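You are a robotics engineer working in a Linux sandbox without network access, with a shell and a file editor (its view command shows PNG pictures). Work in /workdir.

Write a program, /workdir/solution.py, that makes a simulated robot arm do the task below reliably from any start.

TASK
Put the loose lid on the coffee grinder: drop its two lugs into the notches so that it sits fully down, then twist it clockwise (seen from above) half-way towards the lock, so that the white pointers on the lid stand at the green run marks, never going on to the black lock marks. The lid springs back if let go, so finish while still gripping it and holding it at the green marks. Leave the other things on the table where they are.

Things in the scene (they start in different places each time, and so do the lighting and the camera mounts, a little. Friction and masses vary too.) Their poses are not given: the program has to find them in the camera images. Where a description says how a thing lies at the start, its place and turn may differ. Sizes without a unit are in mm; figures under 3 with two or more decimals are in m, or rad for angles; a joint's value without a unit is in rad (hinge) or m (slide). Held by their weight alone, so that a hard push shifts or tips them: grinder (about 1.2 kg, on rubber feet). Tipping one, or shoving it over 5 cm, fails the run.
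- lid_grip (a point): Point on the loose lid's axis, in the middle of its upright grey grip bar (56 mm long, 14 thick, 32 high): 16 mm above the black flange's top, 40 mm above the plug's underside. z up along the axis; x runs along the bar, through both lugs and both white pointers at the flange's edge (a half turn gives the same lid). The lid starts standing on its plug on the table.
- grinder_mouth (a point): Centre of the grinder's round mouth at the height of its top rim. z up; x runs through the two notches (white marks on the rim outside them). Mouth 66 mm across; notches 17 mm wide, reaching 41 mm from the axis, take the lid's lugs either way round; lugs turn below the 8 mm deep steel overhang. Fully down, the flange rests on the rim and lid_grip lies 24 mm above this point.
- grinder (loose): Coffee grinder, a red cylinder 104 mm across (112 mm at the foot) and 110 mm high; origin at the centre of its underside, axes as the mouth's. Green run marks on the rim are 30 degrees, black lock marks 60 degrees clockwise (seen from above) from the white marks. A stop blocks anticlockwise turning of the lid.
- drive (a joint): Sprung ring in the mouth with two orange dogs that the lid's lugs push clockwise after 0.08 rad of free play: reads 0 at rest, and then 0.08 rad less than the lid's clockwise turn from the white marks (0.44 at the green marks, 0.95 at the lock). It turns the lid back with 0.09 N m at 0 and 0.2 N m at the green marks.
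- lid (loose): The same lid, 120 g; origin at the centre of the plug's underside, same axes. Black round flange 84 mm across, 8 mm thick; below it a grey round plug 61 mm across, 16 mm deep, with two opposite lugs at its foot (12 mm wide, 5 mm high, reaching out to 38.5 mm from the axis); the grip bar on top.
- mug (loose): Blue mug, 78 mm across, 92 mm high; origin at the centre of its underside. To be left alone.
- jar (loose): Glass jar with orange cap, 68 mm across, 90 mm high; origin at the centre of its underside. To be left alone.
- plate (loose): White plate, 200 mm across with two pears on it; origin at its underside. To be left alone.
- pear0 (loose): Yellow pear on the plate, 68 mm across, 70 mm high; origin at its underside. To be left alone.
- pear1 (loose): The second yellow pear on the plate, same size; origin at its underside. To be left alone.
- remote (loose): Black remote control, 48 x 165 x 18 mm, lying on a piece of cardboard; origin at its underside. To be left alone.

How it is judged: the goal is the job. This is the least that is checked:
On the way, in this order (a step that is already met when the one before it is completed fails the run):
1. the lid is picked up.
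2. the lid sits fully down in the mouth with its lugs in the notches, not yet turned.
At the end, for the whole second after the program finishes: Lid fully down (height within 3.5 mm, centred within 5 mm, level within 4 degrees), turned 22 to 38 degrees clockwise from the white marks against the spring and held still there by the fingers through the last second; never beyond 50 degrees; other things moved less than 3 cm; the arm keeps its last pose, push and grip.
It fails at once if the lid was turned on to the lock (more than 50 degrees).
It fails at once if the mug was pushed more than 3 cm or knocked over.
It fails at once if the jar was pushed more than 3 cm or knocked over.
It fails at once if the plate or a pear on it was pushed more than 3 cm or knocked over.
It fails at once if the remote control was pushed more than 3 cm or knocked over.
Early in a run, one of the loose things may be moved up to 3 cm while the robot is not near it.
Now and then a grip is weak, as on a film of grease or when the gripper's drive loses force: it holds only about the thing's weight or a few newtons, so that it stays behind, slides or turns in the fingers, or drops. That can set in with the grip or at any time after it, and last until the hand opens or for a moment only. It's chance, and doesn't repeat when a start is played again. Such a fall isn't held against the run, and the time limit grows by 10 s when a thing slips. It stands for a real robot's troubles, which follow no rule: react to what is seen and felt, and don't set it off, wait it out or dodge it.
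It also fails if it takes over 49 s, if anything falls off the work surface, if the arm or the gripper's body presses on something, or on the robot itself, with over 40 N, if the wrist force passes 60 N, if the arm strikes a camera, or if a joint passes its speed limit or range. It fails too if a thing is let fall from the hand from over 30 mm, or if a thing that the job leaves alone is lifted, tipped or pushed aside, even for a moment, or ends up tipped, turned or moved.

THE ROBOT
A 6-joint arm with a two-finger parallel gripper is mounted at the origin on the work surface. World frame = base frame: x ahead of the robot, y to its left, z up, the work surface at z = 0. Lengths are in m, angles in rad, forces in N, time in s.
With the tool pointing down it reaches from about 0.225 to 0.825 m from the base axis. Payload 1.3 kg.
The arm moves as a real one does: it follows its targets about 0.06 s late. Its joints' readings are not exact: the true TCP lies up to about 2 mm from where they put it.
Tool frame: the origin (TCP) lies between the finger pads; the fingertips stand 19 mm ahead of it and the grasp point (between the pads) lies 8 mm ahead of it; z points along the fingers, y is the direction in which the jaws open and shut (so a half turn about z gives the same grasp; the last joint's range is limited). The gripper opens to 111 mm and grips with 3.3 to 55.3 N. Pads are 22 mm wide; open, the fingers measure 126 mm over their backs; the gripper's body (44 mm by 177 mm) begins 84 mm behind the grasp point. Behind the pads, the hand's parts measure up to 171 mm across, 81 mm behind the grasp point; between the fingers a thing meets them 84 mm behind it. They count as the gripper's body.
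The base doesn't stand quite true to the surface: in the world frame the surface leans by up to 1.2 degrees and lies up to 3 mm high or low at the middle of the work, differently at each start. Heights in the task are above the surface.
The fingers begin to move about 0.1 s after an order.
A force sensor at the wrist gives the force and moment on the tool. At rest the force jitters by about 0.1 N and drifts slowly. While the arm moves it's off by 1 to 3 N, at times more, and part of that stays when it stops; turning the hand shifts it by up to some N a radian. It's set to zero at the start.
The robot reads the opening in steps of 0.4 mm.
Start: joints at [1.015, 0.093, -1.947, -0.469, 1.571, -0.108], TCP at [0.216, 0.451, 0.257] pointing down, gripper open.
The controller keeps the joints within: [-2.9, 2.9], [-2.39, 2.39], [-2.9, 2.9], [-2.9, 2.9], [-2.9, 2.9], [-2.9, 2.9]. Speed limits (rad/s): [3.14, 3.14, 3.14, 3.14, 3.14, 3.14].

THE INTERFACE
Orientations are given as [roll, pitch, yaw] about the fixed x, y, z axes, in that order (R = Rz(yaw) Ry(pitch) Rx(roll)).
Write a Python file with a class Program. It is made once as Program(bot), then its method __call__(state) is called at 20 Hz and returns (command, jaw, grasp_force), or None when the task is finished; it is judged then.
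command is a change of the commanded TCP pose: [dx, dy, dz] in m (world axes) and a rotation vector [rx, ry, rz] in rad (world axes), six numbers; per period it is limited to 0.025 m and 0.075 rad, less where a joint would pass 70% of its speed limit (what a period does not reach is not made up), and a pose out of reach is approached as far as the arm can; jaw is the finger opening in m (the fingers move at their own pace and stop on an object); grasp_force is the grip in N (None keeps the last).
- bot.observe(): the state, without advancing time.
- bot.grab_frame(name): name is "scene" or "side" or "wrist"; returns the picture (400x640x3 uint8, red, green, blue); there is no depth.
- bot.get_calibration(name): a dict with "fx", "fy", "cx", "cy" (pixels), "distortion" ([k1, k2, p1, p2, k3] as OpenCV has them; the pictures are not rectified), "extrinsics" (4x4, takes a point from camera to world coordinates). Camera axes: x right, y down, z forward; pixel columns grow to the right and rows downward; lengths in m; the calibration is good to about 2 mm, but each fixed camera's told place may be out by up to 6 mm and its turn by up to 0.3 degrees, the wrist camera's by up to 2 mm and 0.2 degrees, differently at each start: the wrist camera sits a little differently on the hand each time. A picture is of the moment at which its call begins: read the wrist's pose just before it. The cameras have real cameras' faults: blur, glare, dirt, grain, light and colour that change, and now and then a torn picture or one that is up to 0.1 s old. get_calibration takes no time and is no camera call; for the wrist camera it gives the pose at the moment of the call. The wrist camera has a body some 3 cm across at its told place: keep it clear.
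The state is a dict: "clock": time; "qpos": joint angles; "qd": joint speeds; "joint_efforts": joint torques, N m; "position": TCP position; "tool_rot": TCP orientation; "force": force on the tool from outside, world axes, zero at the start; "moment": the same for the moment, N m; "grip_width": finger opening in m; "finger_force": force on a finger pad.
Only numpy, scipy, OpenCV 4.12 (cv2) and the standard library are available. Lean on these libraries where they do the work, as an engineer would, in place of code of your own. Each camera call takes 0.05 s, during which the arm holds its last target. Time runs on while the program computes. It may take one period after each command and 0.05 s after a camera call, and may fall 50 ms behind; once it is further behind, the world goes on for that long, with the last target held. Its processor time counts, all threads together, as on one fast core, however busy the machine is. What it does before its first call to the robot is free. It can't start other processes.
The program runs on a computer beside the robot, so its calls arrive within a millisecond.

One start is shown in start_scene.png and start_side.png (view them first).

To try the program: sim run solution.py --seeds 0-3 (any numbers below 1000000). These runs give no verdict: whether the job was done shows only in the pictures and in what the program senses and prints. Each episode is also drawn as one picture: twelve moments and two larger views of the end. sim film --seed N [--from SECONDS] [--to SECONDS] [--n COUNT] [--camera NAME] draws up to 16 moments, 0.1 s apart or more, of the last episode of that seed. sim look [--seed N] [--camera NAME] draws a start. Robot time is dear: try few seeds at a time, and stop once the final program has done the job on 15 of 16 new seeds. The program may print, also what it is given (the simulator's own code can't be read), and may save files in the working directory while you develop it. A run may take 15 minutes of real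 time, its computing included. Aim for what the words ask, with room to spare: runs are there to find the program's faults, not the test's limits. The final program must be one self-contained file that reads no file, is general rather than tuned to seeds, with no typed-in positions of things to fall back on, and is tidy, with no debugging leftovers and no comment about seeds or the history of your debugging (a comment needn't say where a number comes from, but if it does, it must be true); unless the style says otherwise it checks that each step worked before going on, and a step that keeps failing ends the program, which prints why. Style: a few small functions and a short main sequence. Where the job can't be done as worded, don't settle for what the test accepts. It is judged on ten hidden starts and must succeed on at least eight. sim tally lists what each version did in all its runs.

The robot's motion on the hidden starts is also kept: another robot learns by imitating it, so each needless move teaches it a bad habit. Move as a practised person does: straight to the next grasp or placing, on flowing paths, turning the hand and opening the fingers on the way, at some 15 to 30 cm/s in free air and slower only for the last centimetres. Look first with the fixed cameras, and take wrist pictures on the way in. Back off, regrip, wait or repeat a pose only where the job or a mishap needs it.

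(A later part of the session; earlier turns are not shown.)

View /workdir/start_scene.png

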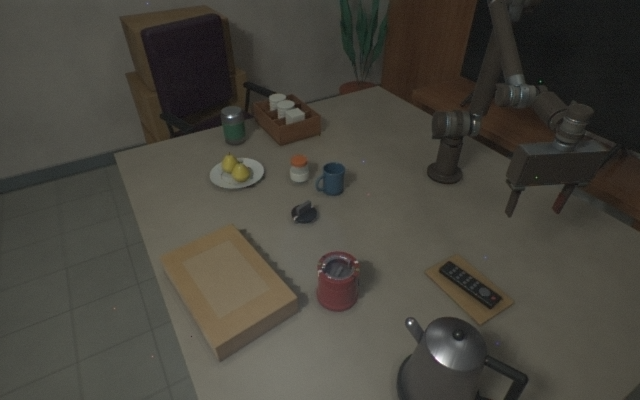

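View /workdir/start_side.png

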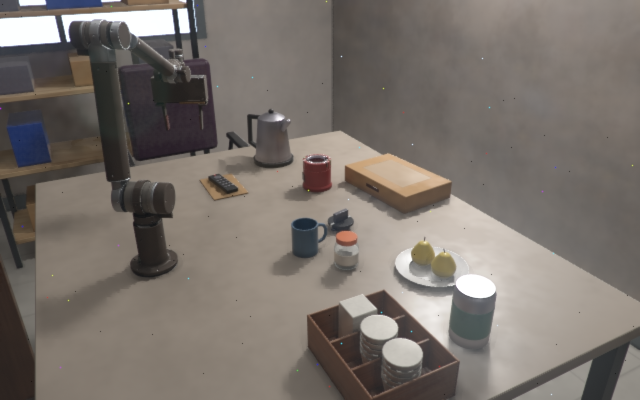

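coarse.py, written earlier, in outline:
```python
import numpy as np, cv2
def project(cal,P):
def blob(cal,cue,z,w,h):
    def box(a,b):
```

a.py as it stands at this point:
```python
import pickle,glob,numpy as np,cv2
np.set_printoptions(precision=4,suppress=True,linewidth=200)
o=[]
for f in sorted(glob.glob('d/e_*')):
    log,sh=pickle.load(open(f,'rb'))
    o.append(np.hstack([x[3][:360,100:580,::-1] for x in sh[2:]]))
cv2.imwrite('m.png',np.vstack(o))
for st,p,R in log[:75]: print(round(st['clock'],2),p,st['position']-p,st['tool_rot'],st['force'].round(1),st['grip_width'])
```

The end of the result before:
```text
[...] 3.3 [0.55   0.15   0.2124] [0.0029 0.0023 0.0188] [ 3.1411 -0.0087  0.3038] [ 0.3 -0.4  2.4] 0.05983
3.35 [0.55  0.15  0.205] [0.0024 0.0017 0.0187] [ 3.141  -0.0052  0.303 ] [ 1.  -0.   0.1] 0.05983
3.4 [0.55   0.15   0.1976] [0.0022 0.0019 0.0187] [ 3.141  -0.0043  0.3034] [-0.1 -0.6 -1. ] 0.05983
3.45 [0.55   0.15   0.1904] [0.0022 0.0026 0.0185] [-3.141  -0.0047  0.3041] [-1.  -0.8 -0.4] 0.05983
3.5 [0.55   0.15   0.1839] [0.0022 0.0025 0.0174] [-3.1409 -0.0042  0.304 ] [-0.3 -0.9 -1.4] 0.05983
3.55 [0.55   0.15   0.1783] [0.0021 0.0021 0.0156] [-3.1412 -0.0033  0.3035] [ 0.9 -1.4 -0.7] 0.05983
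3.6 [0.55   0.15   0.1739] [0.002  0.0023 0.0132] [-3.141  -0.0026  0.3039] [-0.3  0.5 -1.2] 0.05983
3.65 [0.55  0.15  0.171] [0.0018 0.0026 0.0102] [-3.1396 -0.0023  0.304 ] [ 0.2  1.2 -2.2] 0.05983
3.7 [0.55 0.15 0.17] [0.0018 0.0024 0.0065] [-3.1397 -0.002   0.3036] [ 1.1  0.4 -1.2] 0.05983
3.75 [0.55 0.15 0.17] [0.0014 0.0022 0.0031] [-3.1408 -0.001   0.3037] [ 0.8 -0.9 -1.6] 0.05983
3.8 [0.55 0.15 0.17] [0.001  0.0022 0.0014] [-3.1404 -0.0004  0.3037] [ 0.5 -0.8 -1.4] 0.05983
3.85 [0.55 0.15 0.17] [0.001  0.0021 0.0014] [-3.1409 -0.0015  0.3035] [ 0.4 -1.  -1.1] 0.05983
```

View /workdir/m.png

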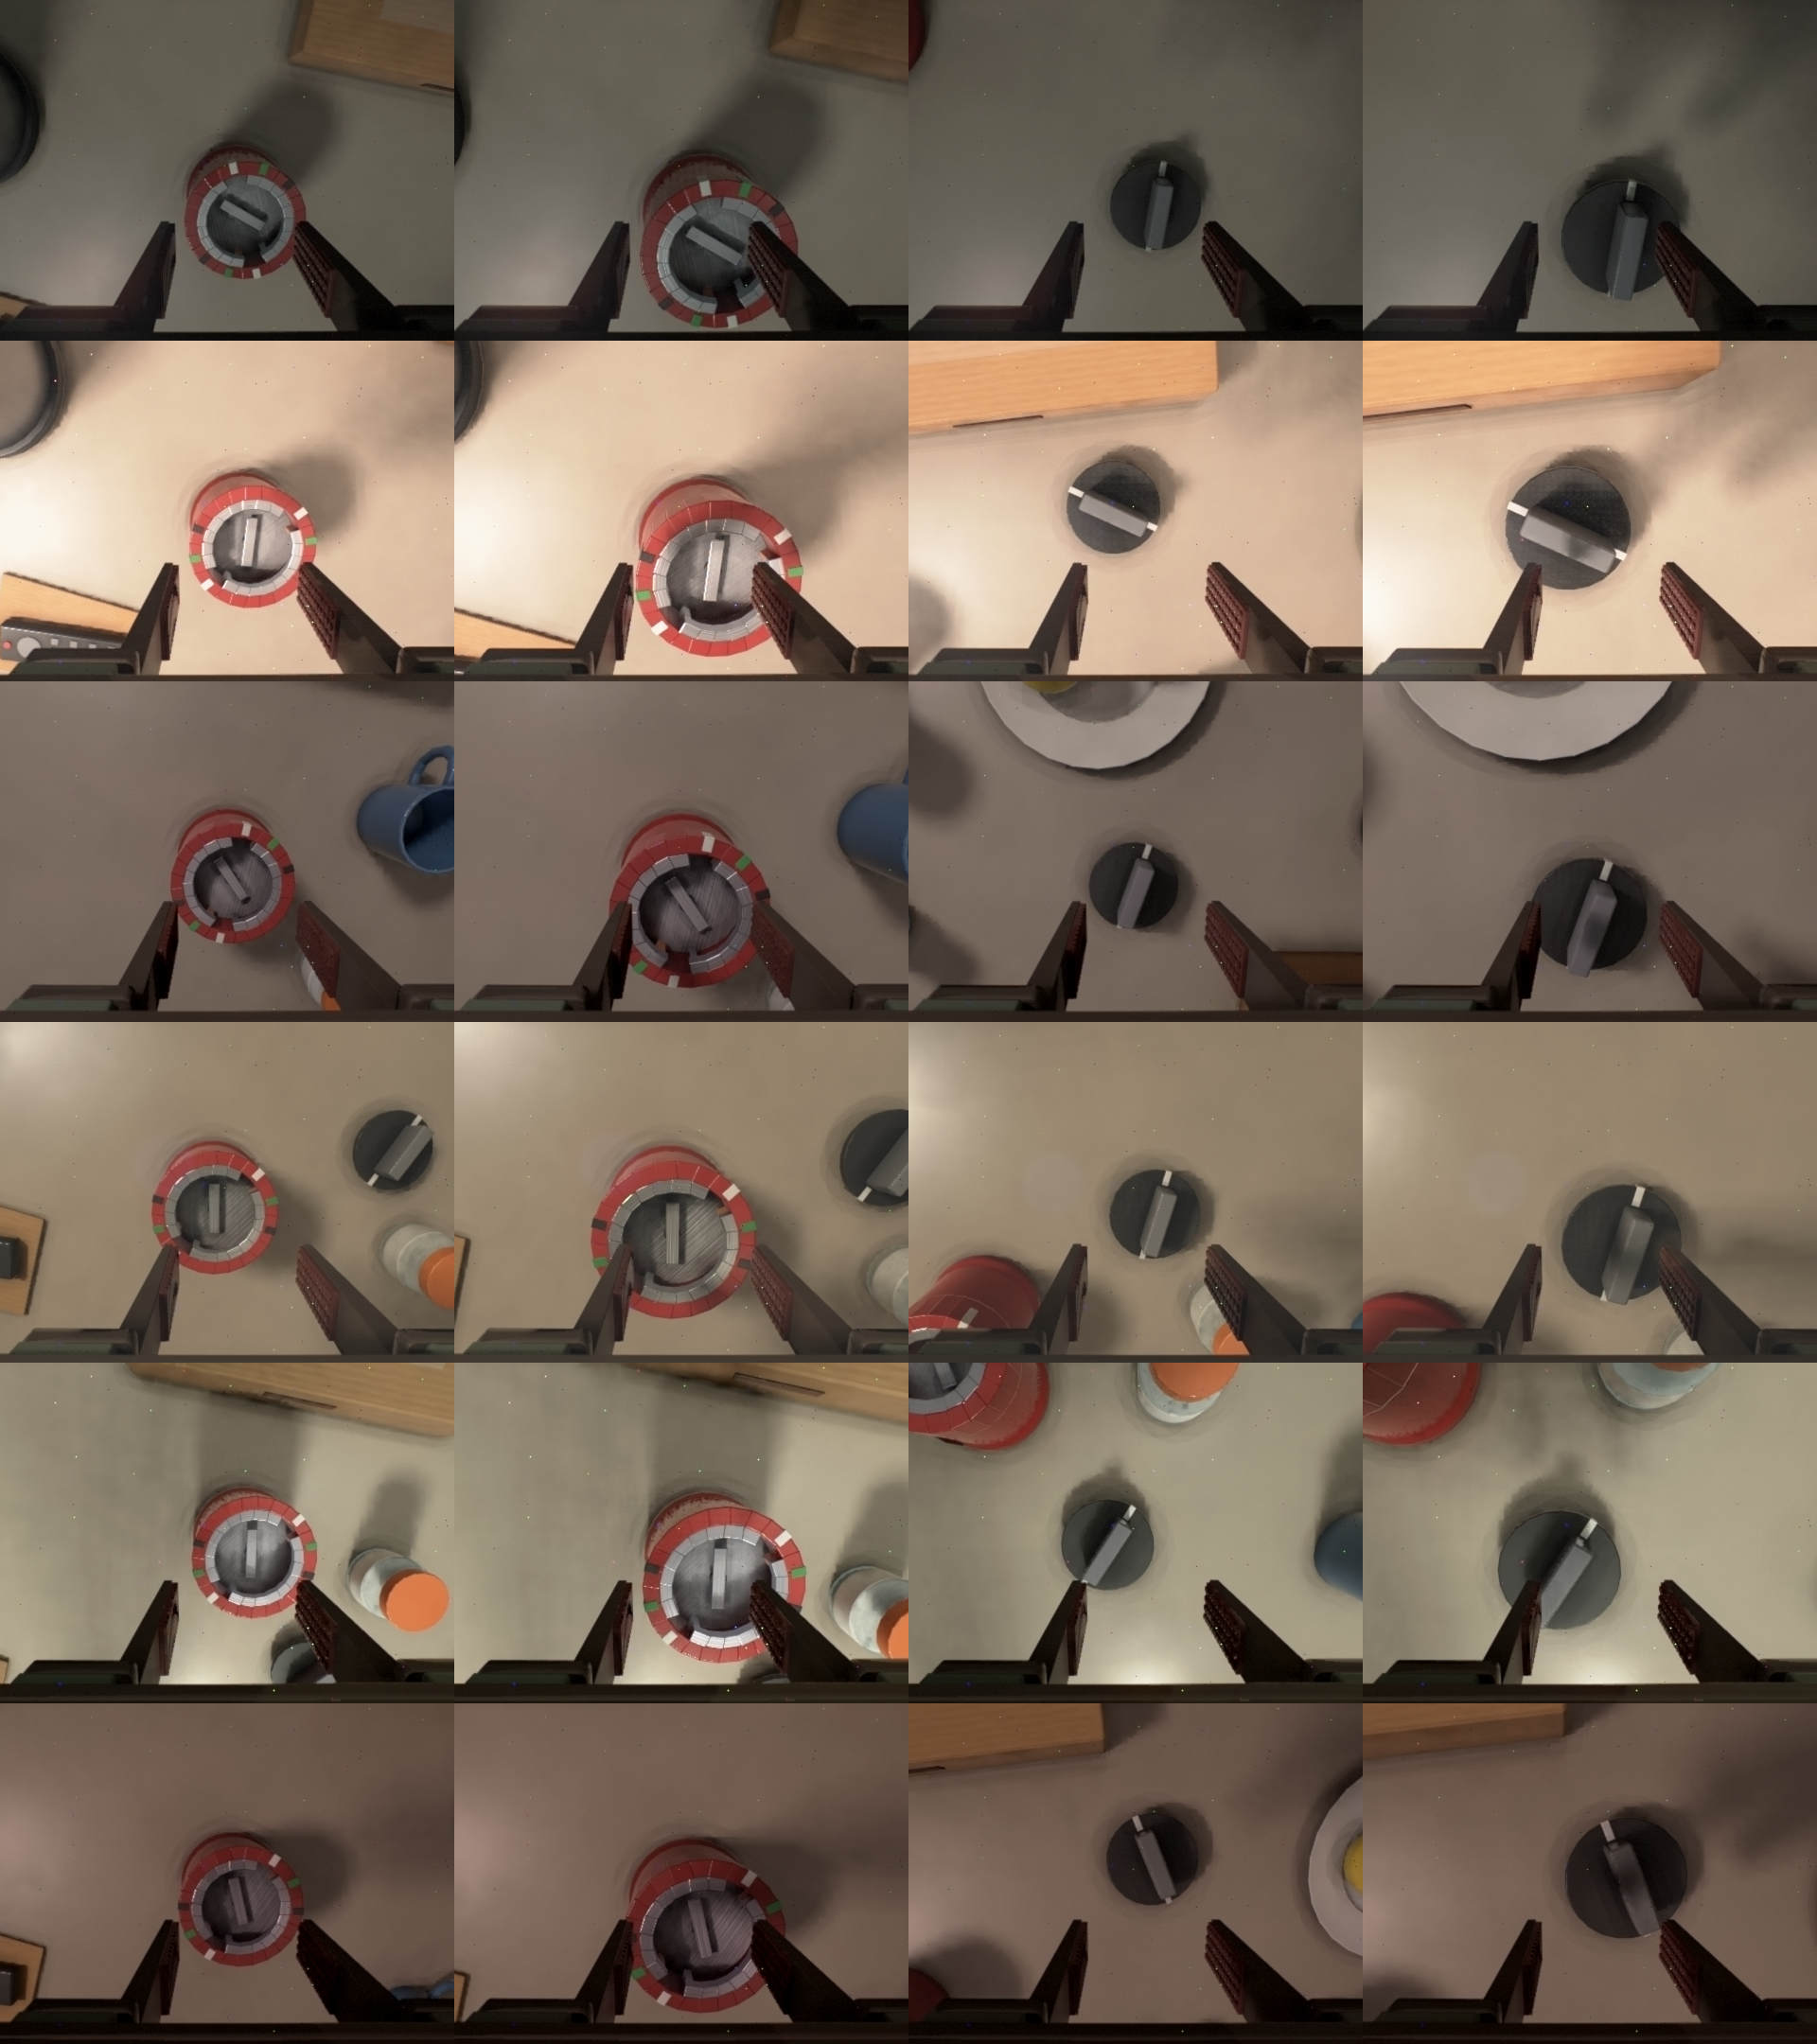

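```bash
cd /workdir; cat > a.py <<'E'
import pickle,glob,numpy as np,cv2
from coarse import project
o=[]
def rect(cal,im,c,z,h=.075,n=450):
    a=np.linspace(h,-h,n); X,Y=np.meshgrid(a+c[0],a+c[1],indexing='ij')
    uv=project(cal,np.dstack([X,Y,X*0+z]))[0].astype(np.float32)
    r=cv2.remap(im,uv[...,0],uv[...,1],cv2.INTER_CUBIC)[...,::-1].astype(float)
    return np.clip(r*140/r.mean(),0,255).astype(np.uint8)
for f in sorted(glob.glob('d/e_*'))[:4]:
    log,sh=pickle.load(open(f,'rb'))
    o.append(np.hstack([rect(x[2],x[3],sh[2 if x[0]=='g' else 4][1]['position'],.11 if x[0]=='g' else .024) for x in sh[2:]]))
cv2.imwrite('m.png',np.vstack(o))
for st,p,R in log[75:]: print(round(st['clock'],2),p.round(3),(st['position']-p).round(4),st['tool_rot'].round(4),st['force'].round(1),st['moment'].round(2))
E
python3 a.py
```

View /workdir/m.png

```text
3.9 [0.49  0.138 0.17 ] [0.0014 0.003  0.002 ] [-3.1408 -0.0042  0.3057] [-0.4 -0.2  0. ] [-0.    0.01 -0.01]
3.95 [0.49  0.138 0.17 ] [0.0011 0.0027 0.0015] [-3.1409e+00 -3.1000e-03  3.0530e-01] [-0.2 -0.1 -0.2] [-0.01  0.02 -0.02]
4.0 [0.49  0.138 0.17 ] [0.0008 0.0023 0.0012] [-3.1411e+00 -2.2000e-03  3.0460e-01] [-0.2  0.  -0.6] [-0.02  0.03 -0.01]
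4.05 [0.49  0.138 0.17 ] [0.0005 0.0021 0.001 ] [-3.1412e+00 -1.9000e-03  3.0380e-01] [ 0.2 -0.7 -0.7] [-0.02  0.02 -0.01]
4.15 [0.491 0.137 0.17 ] [-0.0003  0.0022  0.0006] [-3.1412e+00 -1.0000e-03  3.0230e-01] [-0.7 -0.4 -0.4] [-0.02  0.03 -0.  ]
4.2 [0.492 0.135 0.17 ] [-0.0013  0.0031  0.0006] [-3.1411e+00 -1.1000e-03  3.0110e-01] [-0.6 -0.1 -0.2] [-0.01  0.01  0.  ]
4.25 [0.494 0.133 0.17 ] [-0.0025  0.004   0.0005] [-3.1411e+00 -1.2000e-03  2.9880e-01] [-0.2 -0.  -0.2] [ 0.01  0.03 -0.01]
4.3 [0.496 0.131 0.171] [-0.0039  0.0048 -0.0001] [-3.1412e+00 -7.0000e-04  2.9530e-01] [ 0.2  0.1 -0.3] [0.   0.   0.02]
4.35 [0.498 0.128 0.171] [-0.0058  0.0054 -0.0014] [-3.1412e+00  1.8000e-03  2.9060e-01] [-0.9 -0.2 -0.9] [-0.01  0.05  0.01]
4.4 [0.501 0.124 0.171] [-0.0074  0.0061 -0.0025] [-3.1407  0.0047  0.285 ] [-1.2 -0.3 -1.2] [-0.01  0.04 -0.  ]
4.45 [0.504 0.121 0.171] [-0.0078  0.0068 -0.0024] [-3.1408  0.0044  0.2783] [-0.6  0.7 -0.8] [-0.01  0.06 -0.01]
4.5 [0.507 0.116 0.172] [-0.0077  0.0076 -0.0018] [-3.141e+00  2.800e-03  2.709e-01] [-1.8  0.9  0.7] [-0.02  0.02 -0.02]
4.55 [0.51  0.112 0.172] [-0.0078  0.0083 -0.0014] [-3.1411e+00  1.9000e-03  2.6240e-01] [-0.7  0.2 -0.7] [-0.02  0.   -0.01]
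4.6 [0.514 0.107 0.172] [-0.0079  0.0089 -0.0012] [-3.1412e+00  1.6000e-03  2.5330e-01] [-0.2 -0.3 -0.1] [-0.02  0.02 -0.01]
4.65 [0.518 0.102 0.173] [-0.0081  0.0094 -0.001 ] [-3.1414e+00  1.2000e-03  2.4350e-01] [-0.5 -0.9  0.3] [-0.02  0.02 -0.01]
4.7 [0.522 0.097 0.173] [-0.0082  0.0099 -0.0008] [-3.1416e+00  9.0000e-04  2.3320e-01] [-0.4 -1.1  0.5] [ 0.    0.03 -0.01]
4.75 [0.526 0.092 0.173] [-0.0084  0.0103 -0.0007] [3.1416e+00 7.0000e-04 2.2230e-01] [ 0.2 -0.4 -0.4] [-0.    0.03  0.01]
4.8 [0.531 0.086 0.174] [-0.0085  0.0106 -0.0007] [3.1416e+00 6.0000e-04 2.1100e-01] [ 0.1  0.3 -1.2] [-0.    0.02 -0.01]
4.85 [0.535 0.08  0.174] [-0.0087  0.0109 -0.0006] [3.1415e+00 5.0000e-04 1.9930e-01] [-0.4  0.6 -1.3] [-0.03  0.02 -0.  ]
4.9 [0.54  0.075 0.175] [-0.0087  0.0111 -0.0006] [3.1415e+00 4.0000e-04 1.8730e-01] [-0.5 -0.8 -0.7] [0.   0.03 0.  ]
4.95 [0.544 0.069 0.175] [-0.0088  0.0112 -0.0006] [3.1415e+00 3.0000e-04 1.7510e-01] [-0.6 -0.5 -1.4] [-0.01  0.03  0.01]
5.0 [0.548 0.063 0.175] [-0.0088  0.0113 -0.0006] [3.1415e+00 3.0000e-04 1.6270e-01] [-1.3 -0.9 -3.2] [-0.01  0.02 -0.  ]
5.05 [0.553 0.058 0.176] [-0.0087  0.0112 -0.0005] [3.1415e+00 3.0000e-04 1.5030e-01] [-1.5 -0.3 -1.3] [-0.01  0.03 -0.  ]
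5.1 [0.557 0.052 0.176] [-0.0086  0.0111 -0.0005] [3.1414e+00 3.0000e-04 1.3780e-01] [ 0.6 -1.4 -2.2] [-0.03  0.02 -0.01]
5.15 [0.562 0.046 0.177] [-0.0085  0.011  -0.0005] [3.1414e+00 2.0000e-04 1.2540e-01] [-1.3 -1.4 -1.2] [-0.02  0.03 -0.01]
5.2 [0.566 0.041 0.177] [-0.0083  0.0107 -0.0005] [3.1414e+00 2.0000e-04 1.1320e-01] [-0.2 -0.7 -2. ] [-0.02  0.02 -0.03]
5.25 [0.57  0.036 0.177] [-0.008   0.0104 -0.0004] [3.1414e+00 2.0000e-04 1.0120e-01] [ 0.3  0.1 -0.4] [-0.01  0.02  0.  ]
5.3 [0.574 0.031 0.178] [-0.0077  0.01   -0.0004] [3.1414e+00 2.0000e-04 8.9400e-02] [-0.8 -0.1 -1.7] [-0.02  0.01 -0.  ]
5.35 [0.578 0.026 0.178] [-0.0074  0.0095 -0.0004] [3.1414e+00 2.0000e-04 7.8100e-02] [-0.5 -0.2 -1.3] [-0.02  0.03 -0.  ]
5.4 [0.581 0.022 0.178] [-0.0069  0.009  -0.0003] [3.1414e+00 2.0000e-04 6.7200e-02] [-1.   0.9 -0.7] [-0.04 -0.01 -0.02]
5.45 [0.584 0.017 0.179] [-0.0065  0.0084 -0.0003] [3.1414e+00 2.0000e-04 5.6900e-02] [-0.9 -0.9 -0.9] [-0.03  0.01 -0.01]
5.5 [0.587 0.014 0.179] [-0.0059  0.0077 -0.0002] [3.1413e+00 2.0000e-04 4.7200e-02] [-1.9 -0.6 -0.8] [-0.01  0.01 -0.01]
5.55 [0.59  0.01  0.179] [-0.0053  0.0069 -0.0002] [3.1413e+00 2.0000e-04 3.8100e-02] [-1.3 -0.2 -0.4] [-0.02  0.02 -0.02]
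5.6 [0.592 0.007 0.179] [-0.0047  0.0061 -0.0001] [3.1413e+00 2.0000e-04 2.9900e-02] [-0.8  0.6 -0.2] [-0.02  0.01  0.01]
5.65 [0.594 0.005 0.18 ] [-0.004   0.0052 -0.    ] [3.1413e+00 2.0000e-04 2.2400e-02] [-0.7 -0.1 -1. ] [-0.01 -0.01 -0.02]
5.7 [0.596 0.003 0.18 ] [-0.0032  0.0042  0.0001] [3.1413e+00 1.0000e-04 1.5900e-02] [ 0.1 -0.6 -0.5] [-0.04  0.02 -0.01]
5.75 [0.597 0.001 0.18 ] [-0.0024  0.0032  0.0001] [3.1413e+00 1.0000e-04 1.0500e-02] [ 0.1 -1.  -0.6] [-0.02 -0.01 -0.  ]
5.8 [0.598 0.    0.18 ] [-0.0015  0.002   0.0002] [3.1413e+00 1.0000e-04 6.0000e-03] [-0.1 -0.5 -0.7] [-0.02  0.01 -0.01]
5.85 [0.598 0.    0.18 ] [-0.0006  0.0009  0.0003] [3.1413e+00 1.0000e-04 2.8000e-03] [-0.7 -1.1 -0.4] [-0.03  0.   -0.01]
5.9 [0.598 0.    0.18 ] [ 0.0002 -0.0001  0.0004] [3.1413e+00 1.0000e-04 7.0000e-04] [-0.3 -1.  -0.4] [-0.04  0.   -0.  ]
5.95 [0.598 0.    0.18 ] [ 0.0004 -0.0004  0.0004] [ 3.1413e+00  1.0000e-04 -0.0000e+00] [-0.8 -0.5 -0.6] [-0.02  0.01 -0.02]
6.0 [0.598 0.    0.18 ] [ 0.0005 -0.0003  0.0004] [3.1415e+00 2.0000e-04 0.0000e+00] [-0.7 -0.4 -0.6] [-0.01  0.02 -0.01]
6.05 [0.598 0.    0.18 ] [ 0.0004 -0.0002  0.0004] [3.1415e+00 2.0000e-04 1.0000e-04] [-0.9 -0.1 -0.4] [ 0.01  0.01 -0.01]
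6.1 [0.598 0.    0.18 ] [ 0.0004 -0.0004  0.0004] [ 3.1413e+00  2.0000e-04 -1.0000e-04] [-0.7 -0.3 -0.6] [-0.04  0.01  0.  ]
6.15 [0.598 0.    0.18 ] [ 0.0004 -0.0003  0.0004] [3.1415e+00 2.0000e-04 0.0000e+00] [-0.7 -0.  -0.6] [-0.01 -0.    0.  ]
6.2 [0.598 0.    0.179] [ 0.0004 -0.0003  0.0016] [3.1415e+00 2.0000e-04 1.0000e-04] [-0.5 -0.1 -0.6] [-0.02  0.02  0.  ]
6.3 [0.598 0.    0.176] [ 0.0005 -0.0003  0.0049] [3.1415e+00 2.0000e-04 0.0000e+00] [-0.4 -0.4 -0.6] [-0.02  0.05 -0.01]
6.35 [0.598 0.    0.171] [ 0.0008 -0.0003  0.0094] [3.1415e+00 0.0000e+00 1.0000e-04] [-0.8  0.5 -0.2] [0.   0.05 0.01]
6.4 [0.598 0.    0.164] [ 0.0022 -0.0005  0.0142] [ 3.1411 -0.0033  0.    ] [-1.1 -0.7 -0.8] [-0.02  0.04  0.  ]
6.45 [0.598 0.    0.157] [ 0.0038 -0.0007  0.0187] [ 3.1405 -0.0087 -0.    ] [ 0.3 -0.5  1.3] [-0.03 -0.02 -0.02]
6.5 [0.598 0.    0.149] [ 0.004  -0.0006  0.0207] [ 3.1407e+00 -8.7000e-03  1.0000e-04] [-0.2 -1.   0.5] [-0.01  0.01 -0.01]
6.55 [0.598 0.    0.14 ] [ 0.0034 -0.0006  0.0209] [ 3.1409 -0.0059  0.    ] [ 0.5 -0.5 -1. ] [-0.02  0.05 -0.01]
6.6 [0.598 0.    0.131] [ 0.0033 -0.0006  0.021 ] [ 3.1409e+00 -5.0000e-03 -1.0000e-04] [-1.  -1.9 -1.1] [-0.03  0.02 -0.01]
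6.65 [0.598 0.    0.123] [ 0.0034 -0.0005  0.0207] [ 3.141e+00 -5.000e-03  1.000e-04] [-1.  -1.2 -2. ] [-0.    0.03 -0.01]
6.7 [0.598 0.    0.116] [ 0.0033 -0.0006  0.0194] [ 3.141  -0.0044 -0.    ] [ 0.2  0.4 -1.9] [-0.01  0.02  0.  ]
6.75 [0.598 0.    0.109] [ 0.0031 -0.0006  0.0173] [ 3.1411e+00 -3.5000e-03 -1.0000e-04] [ 1.   0.2 -0.9] [-0.01  0.02 -0.  ]
6.8 [0.598 0.    0.104] [ 0.003  -0.0005  0.0146] [ 3.1412e+00 -2.8000e-03  1.0000e-04] [ 1.3  0.5 -1.1] [-0.02  0.02 -0.  ]
6.85 [0.598 0.    0.101] [ 0.0029 -0.0006  0.0111] [ 3.1412e+00 -2.1000e-03 -0.0000e+00] [ 0.2 -0.4 -0.5] [-0.03  0.03 -0.01]
6.9 [0.598 0.    0.1  ] [ 0.0027 -0.0006  0.007 ] [ 3.1413e+00 -1.7000e-03 -1.0000e-04] [-0.6 -0.7 -0.6] [-0.01  0.   -0.01]
6.95 [0.598 0.    0.1  ] [ 0.0023 -0.0005  0.0032] [ 3.1414e+00 -9.0000e-04  0.0000e+00] [-0.3 -0.3 -1. ] [-0.02  0.01 -0.  ]
7.0 [0.598 0.    0.1  ] [ 0.0018 -0.0005  0.0013] [ 3.1414e+00 -3.0000e-04 -0.0000e+00] [-0.2 -0.6 -1.1] [-0.01  0.02 -0.02]
7.05 [0.598 0.    0.1  ] [ 0.0018 -0.0005  0.0013] [ 3.1412e+00 -1.5000e-03 -0.0000e+00] [-0.7 -0.4 -0.6] [-0.01  0.02  0.01]
7.1 [0.598 0.    0.1  ] [ 0.0021 -0.0004  0.0017] [ 3.1412e+00 -3.2000e-03  1.0000e-04] [-0.5 -0.5 -0.1] [-0.02 -0.01  0.  ]
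7.15 [0.598 0.    0.1  ] [ 0.0017 -0.0005  0.0013] [ 3.1412e+00 -2.0000e-03 -0.0000e+00] [-0.1 -0.6 -0.2] [-0.02  0.02 -0.01]
7.2 [0.598 0.    0.1  ] [ 0.0013 -0.0004  0.0008] [ 3.1413e+00 -9.0000e-04 -0.0000e+00] [-0.7 -0.6 -0.5] [-0.01  0.02 -0.01]
7.25 [0.598 0.    0.1  ] [ 0.0011 -0.0003  0.0008] [ 3.1414e+00 -8.0000e-04  1.0000e-04] [-0.9 -0.5 -0.4] [-0.03  0.03  0.  ]
```

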